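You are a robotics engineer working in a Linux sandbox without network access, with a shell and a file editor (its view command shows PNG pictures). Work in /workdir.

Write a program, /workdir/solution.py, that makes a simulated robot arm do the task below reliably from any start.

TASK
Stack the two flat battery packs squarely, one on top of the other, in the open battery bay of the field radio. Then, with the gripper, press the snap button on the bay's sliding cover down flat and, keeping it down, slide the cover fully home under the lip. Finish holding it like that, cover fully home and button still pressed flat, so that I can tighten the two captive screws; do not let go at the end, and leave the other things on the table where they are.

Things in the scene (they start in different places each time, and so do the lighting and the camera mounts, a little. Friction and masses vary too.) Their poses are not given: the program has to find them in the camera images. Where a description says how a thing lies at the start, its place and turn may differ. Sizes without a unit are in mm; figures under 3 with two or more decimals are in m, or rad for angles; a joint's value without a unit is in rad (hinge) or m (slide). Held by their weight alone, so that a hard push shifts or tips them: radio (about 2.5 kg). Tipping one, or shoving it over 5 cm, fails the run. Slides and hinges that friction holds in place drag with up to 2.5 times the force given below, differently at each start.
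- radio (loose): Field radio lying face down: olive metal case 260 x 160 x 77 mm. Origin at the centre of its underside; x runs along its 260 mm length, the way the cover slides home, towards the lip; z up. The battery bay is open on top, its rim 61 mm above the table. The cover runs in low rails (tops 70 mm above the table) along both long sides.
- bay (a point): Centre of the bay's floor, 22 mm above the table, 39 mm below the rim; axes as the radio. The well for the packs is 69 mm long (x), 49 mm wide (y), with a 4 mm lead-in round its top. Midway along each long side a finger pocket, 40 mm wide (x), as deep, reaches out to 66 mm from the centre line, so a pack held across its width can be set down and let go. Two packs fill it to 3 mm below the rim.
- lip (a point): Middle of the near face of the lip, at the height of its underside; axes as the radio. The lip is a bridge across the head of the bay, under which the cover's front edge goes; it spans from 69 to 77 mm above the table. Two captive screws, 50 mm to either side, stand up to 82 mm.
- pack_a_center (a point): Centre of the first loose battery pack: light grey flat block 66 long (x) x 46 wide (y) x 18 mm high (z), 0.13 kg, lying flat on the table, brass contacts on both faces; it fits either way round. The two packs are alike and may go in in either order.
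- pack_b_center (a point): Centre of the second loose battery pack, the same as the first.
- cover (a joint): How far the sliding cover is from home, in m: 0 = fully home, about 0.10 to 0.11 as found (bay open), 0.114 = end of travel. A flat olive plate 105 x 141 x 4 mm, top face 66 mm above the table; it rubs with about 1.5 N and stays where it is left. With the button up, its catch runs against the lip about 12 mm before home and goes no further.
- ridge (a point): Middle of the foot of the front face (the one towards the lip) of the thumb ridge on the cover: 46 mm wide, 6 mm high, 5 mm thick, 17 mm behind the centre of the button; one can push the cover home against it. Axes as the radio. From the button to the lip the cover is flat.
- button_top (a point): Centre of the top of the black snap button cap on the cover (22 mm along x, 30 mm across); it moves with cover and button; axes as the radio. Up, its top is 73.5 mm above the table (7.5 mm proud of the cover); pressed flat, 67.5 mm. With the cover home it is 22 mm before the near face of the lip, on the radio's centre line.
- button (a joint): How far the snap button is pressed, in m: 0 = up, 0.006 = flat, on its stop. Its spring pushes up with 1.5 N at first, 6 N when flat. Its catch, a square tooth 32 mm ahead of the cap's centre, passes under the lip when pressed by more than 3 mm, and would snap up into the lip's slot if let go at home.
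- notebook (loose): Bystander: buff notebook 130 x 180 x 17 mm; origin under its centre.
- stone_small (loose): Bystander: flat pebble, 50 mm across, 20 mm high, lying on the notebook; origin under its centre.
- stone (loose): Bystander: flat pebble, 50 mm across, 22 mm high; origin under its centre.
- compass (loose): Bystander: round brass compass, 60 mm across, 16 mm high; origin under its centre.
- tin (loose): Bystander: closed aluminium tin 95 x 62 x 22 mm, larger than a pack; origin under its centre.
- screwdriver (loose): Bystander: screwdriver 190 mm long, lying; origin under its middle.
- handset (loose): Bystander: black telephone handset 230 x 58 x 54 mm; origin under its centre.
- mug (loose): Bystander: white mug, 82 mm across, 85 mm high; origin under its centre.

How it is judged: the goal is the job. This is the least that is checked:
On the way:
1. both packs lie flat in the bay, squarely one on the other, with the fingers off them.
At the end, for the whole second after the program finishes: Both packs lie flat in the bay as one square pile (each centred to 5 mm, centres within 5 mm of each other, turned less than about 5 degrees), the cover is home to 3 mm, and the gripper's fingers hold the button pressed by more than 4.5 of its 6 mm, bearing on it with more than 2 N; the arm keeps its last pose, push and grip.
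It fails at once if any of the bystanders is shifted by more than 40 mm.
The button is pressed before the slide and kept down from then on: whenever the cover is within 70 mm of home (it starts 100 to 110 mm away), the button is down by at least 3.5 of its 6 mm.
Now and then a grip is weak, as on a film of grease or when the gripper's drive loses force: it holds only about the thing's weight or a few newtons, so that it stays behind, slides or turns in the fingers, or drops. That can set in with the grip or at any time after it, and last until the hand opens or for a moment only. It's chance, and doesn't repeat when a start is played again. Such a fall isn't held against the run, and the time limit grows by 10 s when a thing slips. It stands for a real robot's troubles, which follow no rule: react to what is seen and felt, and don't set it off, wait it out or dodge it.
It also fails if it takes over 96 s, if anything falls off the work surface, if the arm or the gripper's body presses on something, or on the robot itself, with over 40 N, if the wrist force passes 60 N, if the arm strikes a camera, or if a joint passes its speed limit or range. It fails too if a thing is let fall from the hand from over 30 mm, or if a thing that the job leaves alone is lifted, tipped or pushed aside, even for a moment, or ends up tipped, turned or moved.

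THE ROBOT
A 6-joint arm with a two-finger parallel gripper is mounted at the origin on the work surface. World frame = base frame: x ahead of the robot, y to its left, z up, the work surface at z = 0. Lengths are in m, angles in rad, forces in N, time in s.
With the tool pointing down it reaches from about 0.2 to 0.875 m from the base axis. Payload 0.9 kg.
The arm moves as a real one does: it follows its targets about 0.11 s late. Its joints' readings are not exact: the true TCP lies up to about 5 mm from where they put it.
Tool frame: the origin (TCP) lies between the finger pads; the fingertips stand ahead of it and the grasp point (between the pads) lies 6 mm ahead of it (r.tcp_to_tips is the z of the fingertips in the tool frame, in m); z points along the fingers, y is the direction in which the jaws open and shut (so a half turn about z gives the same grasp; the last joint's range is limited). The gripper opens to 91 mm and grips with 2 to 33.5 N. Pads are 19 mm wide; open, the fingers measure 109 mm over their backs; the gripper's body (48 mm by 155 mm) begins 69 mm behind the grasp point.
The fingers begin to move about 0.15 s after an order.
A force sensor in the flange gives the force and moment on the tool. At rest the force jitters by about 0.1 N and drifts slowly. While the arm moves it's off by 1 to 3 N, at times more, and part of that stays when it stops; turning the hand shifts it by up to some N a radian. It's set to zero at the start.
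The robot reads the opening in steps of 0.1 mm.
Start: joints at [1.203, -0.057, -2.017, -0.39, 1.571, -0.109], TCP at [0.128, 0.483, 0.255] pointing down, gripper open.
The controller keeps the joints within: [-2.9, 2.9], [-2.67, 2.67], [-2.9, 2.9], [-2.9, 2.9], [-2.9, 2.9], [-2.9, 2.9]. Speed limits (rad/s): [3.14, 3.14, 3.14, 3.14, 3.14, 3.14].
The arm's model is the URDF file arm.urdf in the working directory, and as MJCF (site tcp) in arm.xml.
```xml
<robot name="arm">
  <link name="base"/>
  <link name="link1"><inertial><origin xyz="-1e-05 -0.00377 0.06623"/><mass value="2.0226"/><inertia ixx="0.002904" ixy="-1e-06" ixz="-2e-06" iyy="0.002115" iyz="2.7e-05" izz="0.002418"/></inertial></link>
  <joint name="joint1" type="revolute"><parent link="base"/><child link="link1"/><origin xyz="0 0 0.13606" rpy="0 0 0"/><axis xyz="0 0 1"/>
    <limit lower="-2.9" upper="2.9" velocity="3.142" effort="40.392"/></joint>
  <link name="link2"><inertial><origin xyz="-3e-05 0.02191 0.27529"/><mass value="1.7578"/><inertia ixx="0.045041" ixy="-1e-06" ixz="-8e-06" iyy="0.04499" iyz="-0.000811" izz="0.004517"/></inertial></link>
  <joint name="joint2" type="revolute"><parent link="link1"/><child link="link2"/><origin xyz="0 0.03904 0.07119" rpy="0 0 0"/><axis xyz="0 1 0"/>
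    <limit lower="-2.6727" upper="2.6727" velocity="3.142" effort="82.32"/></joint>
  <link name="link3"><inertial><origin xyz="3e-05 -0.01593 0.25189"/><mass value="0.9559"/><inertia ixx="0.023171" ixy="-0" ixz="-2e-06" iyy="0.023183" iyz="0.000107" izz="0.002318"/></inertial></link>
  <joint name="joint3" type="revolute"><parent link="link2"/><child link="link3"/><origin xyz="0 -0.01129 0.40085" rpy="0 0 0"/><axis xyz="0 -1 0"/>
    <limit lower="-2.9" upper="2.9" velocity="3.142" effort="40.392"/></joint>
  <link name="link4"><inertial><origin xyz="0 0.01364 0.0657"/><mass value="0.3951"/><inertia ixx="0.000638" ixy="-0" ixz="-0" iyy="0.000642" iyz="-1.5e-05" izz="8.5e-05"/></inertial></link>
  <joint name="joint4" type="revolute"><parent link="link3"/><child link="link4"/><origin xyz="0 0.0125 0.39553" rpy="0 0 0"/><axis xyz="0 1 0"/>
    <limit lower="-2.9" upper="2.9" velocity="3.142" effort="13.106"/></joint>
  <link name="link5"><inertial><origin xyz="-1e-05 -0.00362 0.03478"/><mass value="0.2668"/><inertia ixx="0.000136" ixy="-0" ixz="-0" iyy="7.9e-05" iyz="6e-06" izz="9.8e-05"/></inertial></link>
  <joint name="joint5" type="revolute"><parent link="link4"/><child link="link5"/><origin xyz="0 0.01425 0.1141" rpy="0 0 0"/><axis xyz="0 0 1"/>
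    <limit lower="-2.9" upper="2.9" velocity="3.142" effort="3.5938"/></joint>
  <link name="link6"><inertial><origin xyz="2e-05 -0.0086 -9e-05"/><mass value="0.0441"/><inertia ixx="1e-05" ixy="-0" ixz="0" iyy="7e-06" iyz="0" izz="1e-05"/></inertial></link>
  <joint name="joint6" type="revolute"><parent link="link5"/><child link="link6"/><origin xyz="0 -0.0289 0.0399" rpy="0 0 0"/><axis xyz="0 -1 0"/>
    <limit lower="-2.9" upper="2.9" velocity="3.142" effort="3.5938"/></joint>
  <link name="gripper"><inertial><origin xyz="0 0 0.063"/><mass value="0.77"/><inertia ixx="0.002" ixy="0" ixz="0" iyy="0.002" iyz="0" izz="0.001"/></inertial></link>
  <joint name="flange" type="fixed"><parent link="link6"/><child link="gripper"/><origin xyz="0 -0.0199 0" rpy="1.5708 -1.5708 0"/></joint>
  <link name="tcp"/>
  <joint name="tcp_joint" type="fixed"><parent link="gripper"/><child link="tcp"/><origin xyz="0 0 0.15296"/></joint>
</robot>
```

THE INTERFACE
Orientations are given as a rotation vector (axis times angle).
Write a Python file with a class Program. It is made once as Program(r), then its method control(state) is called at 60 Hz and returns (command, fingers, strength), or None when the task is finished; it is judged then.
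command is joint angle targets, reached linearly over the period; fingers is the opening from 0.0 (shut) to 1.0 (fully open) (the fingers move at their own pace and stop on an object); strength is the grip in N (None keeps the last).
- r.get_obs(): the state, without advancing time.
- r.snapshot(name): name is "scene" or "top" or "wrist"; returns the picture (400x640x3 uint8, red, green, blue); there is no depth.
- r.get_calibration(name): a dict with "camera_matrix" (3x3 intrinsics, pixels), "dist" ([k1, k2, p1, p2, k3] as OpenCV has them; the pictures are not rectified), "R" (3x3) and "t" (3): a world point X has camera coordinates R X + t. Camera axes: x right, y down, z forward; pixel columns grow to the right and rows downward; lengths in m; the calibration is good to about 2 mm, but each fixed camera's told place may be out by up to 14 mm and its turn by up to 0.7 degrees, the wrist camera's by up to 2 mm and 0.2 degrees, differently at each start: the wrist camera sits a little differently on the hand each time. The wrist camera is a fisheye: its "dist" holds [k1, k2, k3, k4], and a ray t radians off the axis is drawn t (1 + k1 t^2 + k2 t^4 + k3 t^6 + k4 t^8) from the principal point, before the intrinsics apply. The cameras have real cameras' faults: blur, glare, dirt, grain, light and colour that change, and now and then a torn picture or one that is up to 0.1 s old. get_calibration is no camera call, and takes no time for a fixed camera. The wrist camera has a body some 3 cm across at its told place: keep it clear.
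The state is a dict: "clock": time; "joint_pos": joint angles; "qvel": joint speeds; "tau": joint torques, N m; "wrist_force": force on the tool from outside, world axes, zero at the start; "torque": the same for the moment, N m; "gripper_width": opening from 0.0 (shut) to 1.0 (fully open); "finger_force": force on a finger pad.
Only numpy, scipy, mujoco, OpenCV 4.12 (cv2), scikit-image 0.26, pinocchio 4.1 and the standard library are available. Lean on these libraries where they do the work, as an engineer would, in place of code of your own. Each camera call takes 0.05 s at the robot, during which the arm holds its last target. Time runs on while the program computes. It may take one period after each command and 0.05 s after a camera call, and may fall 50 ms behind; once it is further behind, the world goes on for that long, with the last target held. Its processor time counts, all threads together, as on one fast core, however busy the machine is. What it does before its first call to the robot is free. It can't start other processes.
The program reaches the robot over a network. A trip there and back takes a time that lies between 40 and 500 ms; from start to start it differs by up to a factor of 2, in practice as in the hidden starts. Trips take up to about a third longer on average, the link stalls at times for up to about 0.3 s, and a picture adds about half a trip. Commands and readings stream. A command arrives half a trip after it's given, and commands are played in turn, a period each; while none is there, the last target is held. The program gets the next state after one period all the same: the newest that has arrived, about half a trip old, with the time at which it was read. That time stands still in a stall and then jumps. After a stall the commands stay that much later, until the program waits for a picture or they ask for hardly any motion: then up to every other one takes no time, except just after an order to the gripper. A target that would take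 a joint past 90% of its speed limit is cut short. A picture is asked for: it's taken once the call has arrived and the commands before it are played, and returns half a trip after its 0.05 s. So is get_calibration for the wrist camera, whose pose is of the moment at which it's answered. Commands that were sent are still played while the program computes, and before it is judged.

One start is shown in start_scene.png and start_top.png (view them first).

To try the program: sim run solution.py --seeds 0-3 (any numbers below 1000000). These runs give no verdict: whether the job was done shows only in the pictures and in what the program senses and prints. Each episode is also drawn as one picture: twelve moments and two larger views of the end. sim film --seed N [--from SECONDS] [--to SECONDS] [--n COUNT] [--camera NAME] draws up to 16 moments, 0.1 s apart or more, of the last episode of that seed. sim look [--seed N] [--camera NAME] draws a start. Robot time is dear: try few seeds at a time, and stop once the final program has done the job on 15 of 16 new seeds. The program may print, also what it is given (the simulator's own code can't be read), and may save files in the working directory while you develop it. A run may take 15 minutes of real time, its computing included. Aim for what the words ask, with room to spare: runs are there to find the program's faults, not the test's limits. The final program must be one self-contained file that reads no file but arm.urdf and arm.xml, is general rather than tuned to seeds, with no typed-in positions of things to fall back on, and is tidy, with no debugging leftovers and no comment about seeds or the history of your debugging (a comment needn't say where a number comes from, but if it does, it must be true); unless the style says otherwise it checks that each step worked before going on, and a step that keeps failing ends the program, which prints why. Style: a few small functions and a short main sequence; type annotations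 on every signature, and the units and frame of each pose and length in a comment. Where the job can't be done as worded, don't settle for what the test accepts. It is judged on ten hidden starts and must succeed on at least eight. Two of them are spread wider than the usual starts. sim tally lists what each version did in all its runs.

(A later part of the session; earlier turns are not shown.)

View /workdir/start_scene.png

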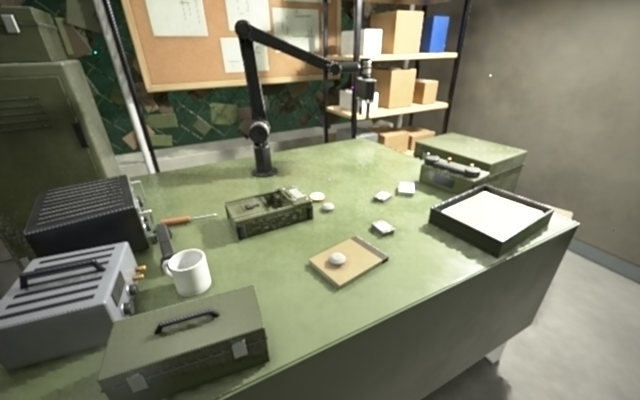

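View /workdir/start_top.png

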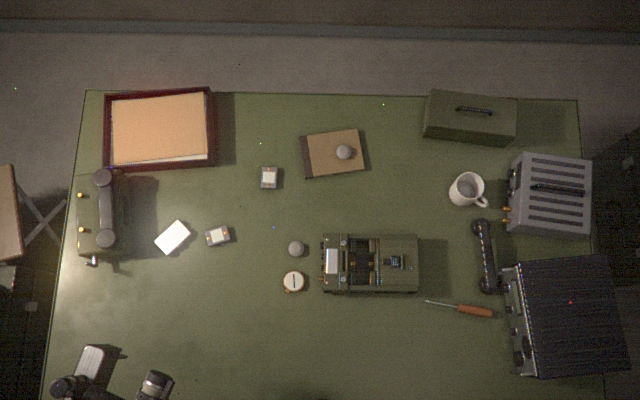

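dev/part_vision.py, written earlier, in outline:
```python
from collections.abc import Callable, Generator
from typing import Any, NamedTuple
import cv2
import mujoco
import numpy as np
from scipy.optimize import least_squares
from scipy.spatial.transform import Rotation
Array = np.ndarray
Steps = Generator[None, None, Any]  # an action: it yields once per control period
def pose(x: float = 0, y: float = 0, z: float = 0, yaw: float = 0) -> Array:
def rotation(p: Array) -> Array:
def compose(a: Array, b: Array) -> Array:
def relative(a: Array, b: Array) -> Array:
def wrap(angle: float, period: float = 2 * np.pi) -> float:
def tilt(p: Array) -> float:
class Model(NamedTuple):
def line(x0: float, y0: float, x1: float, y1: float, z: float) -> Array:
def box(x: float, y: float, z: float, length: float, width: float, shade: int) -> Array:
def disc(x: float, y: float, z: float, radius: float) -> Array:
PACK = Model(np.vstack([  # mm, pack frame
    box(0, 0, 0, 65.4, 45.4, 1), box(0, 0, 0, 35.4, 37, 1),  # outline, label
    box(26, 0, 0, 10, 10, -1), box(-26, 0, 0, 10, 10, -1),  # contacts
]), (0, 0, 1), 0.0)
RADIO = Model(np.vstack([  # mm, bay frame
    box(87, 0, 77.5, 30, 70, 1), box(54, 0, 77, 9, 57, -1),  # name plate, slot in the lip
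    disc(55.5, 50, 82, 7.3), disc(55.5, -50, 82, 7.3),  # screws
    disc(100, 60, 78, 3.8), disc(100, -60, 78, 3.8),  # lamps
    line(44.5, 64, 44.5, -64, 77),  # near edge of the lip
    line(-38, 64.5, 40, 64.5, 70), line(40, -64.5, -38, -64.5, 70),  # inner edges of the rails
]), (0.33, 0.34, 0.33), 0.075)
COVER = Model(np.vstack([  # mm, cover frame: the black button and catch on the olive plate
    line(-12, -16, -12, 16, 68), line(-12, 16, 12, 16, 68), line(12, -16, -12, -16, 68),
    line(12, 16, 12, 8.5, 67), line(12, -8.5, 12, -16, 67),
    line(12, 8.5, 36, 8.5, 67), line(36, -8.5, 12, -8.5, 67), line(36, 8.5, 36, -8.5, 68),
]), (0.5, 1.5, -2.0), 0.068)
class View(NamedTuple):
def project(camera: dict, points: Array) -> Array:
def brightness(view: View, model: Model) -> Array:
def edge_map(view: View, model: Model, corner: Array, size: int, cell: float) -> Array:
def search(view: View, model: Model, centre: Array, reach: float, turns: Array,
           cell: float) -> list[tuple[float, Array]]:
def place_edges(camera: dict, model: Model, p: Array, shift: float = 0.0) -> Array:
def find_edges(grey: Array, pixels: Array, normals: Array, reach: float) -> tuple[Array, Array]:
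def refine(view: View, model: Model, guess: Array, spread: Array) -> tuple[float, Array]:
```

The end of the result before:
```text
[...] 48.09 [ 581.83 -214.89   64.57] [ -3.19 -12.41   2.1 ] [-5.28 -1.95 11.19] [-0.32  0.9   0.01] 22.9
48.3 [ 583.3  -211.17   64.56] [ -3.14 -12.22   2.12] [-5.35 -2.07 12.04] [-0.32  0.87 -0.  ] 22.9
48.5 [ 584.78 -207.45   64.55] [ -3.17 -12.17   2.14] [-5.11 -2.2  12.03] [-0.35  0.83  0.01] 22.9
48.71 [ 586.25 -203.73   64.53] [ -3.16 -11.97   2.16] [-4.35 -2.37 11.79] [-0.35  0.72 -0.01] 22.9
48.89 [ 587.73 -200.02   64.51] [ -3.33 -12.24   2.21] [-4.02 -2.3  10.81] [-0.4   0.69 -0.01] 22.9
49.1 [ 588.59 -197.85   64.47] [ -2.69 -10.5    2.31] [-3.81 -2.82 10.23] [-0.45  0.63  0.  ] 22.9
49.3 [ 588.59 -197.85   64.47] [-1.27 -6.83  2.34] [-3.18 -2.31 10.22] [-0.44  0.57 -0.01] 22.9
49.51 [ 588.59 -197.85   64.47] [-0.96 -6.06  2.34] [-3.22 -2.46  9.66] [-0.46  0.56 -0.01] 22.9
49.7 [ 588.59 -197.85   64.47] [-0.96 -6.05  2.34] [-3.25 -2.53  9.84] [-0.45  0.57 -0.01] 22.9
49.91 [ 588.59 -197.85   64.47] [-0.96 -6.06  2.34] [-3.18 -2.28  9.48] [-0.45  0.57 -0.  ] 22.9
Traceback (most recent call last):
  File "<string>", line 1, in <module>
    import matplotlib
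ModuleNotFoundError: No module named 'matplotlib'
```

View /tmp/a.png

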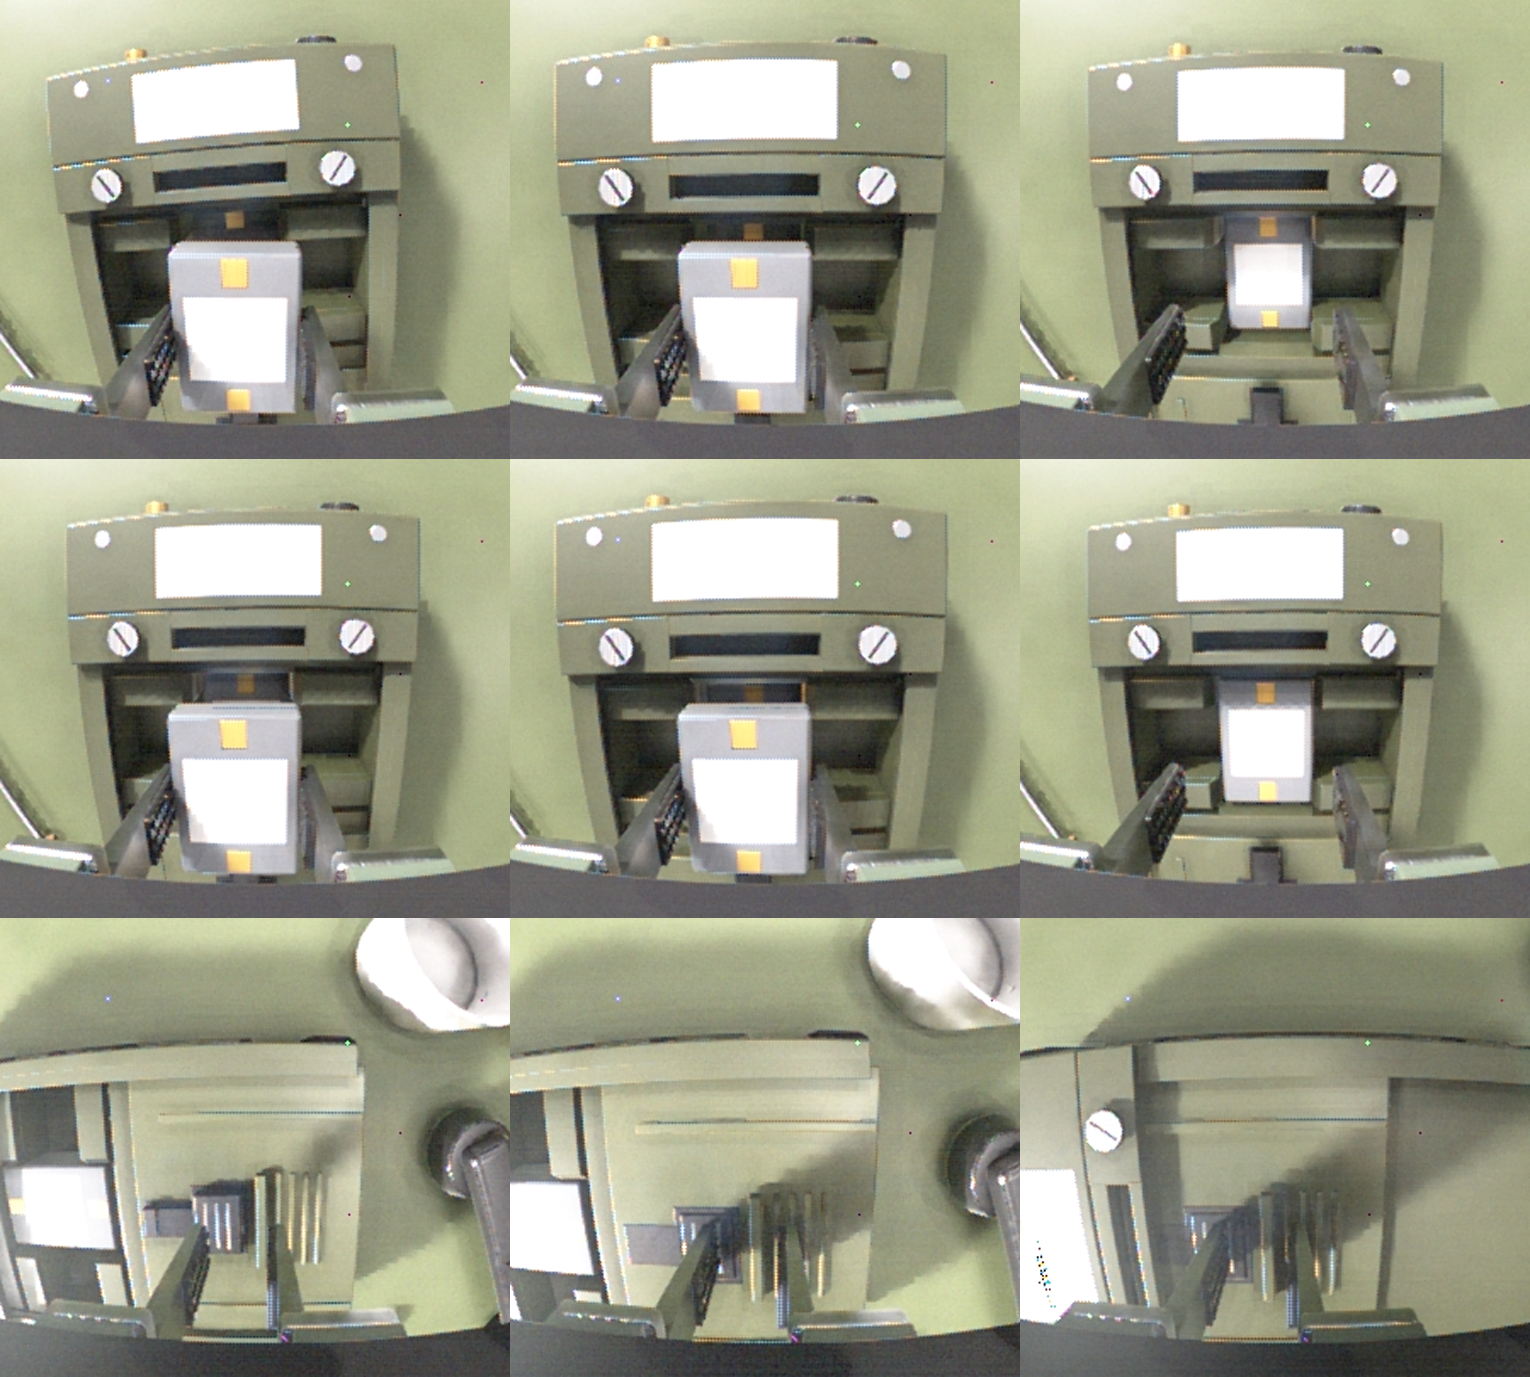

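```bash
cd /workdir; cat > dev/t7.py <<'E'
from part_vision import *
import pickle,glob,v as V
np.set_printoptions(suppress=True,precision=2,linewidth=200)
L,P,M=pickle.load(open(sorted(glob.glob('dev/data/p2*'))[0],'rb'))
parts=[(0,65.4,45.4,1),(0,35.4,37,1),(26,10,10,-1),(-26,10,10,-1)]
ims=[]
for i,(tag,v,h,p) in enumerate(P):
    v=View(*v)
    if tag=='pack': g=p.copy(); g[2]=.019; g=search(v,PACK,g,.01,[0],.001)[0][1]
    elif i in(3,8): g=search(v,PACK,compose(h,pose(z=.0152)),.01,[0],.001)[0][1]
    elif i in(4,9): g=compose(p,pose(z=.04 if i==4 else .058))
    else: continue
    q,p=refine(v,PACK,g,np.array([.003,.003,1e-6,.02,1e-6,1e-6]))
    ims.append(V.ortho(v.image,v.camera,(p[0],p[1],p[3]),p[2],(-.04,.04),(-.03,.03),.0002,.01))
    grey=brightness(v,PACK); out=[]
    for x,l,w,s in parts:
        for k,(a,b) in enumerate([((x+l/2,-w/2),(x+l/2,w/2)),((x-l/2,w/2),(x-l/2,-w/2)),((x+l/2,w/2),(x-l/2,w/2)),((x-l/2,-w/2),(x+l/2,-w/2))]):
            e=line(*(a+b if s>0 else b+a),0); m=Model(e,PACK.colour,0)
            px=place_edges(v.camera,m,p); n=place_edges(v.camera,m,p,.001)-px; sc=np.linalg.norm(n,axis=1)
            o,seen=find_edges(grey,px,n/sc[:,None],3.)
            out.append(((e[:,:2].mean(0)*1000+e[0,3:5]*np.median((o/sc)[seen] if seen.any() else np.nan))[k//2]))
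    print(i,np.array(out))
cv2.imwrite('/tmp/a.png',np.vstack([np.hstack(ims[:4]),np.hstack(ims[4:8])]))
E
python dev/t7.py
```

View /tmp/a.png

```text
0 [ 32.45 -32.21  22.46 -22.46  17.22 -17.22  18.26 -18.26  29.41    nan   4.29  -6.06 -22.21 -29.05   5.48  -5.6 ]
1 [ 32.7  -31.85  22.44 -22.2   16.95 -17.7   18.13 -18.5   29.29  18.89   5.49  -4.52 -22.09 -29.3    5.    -3.46]
3 [ 33.14 -31.84  22.39 -21.89  17.23 -17.12  17.79 -18.2   30.56  20.23   4.64  -5.14 -21.79    nan   5.    -4.92]
4 [ 34.25 -31.11  22.35 -22.36  17.02 -17.2   17.82 -17.94  29.89  22.13   5.44  -3.46 -22.02    nan   4.41  -5.82]
5 [ 32.45 -32.1   22.22 -22.47  17.46 -17.46  18.74 -18.27  29.14  18.56   4.41  -2.89 -22.08 -29.32   5.36  -5.12]
6 [ 32.7  -31.99  22.44 -22.46  17.45 -17.97  18.62 -18.5   29.54  18.77   5.24  -4.76 -22.36 -29.03   4.23  -4.23]
8 [ 33.29 -32.05  22.55 -22.07  17.38 -17.51  18.1  -18.5   30.41  20.69   4.56  -4.57 -22.   -29.81   5.33  -5.49]
9 [ 31.98 -31.44  22.48 -22.08  18.12 -17.46  18.5  -18.5   29.57  20.37   5.2   -5.5  -21.12    nan   5.    -4.35]
```

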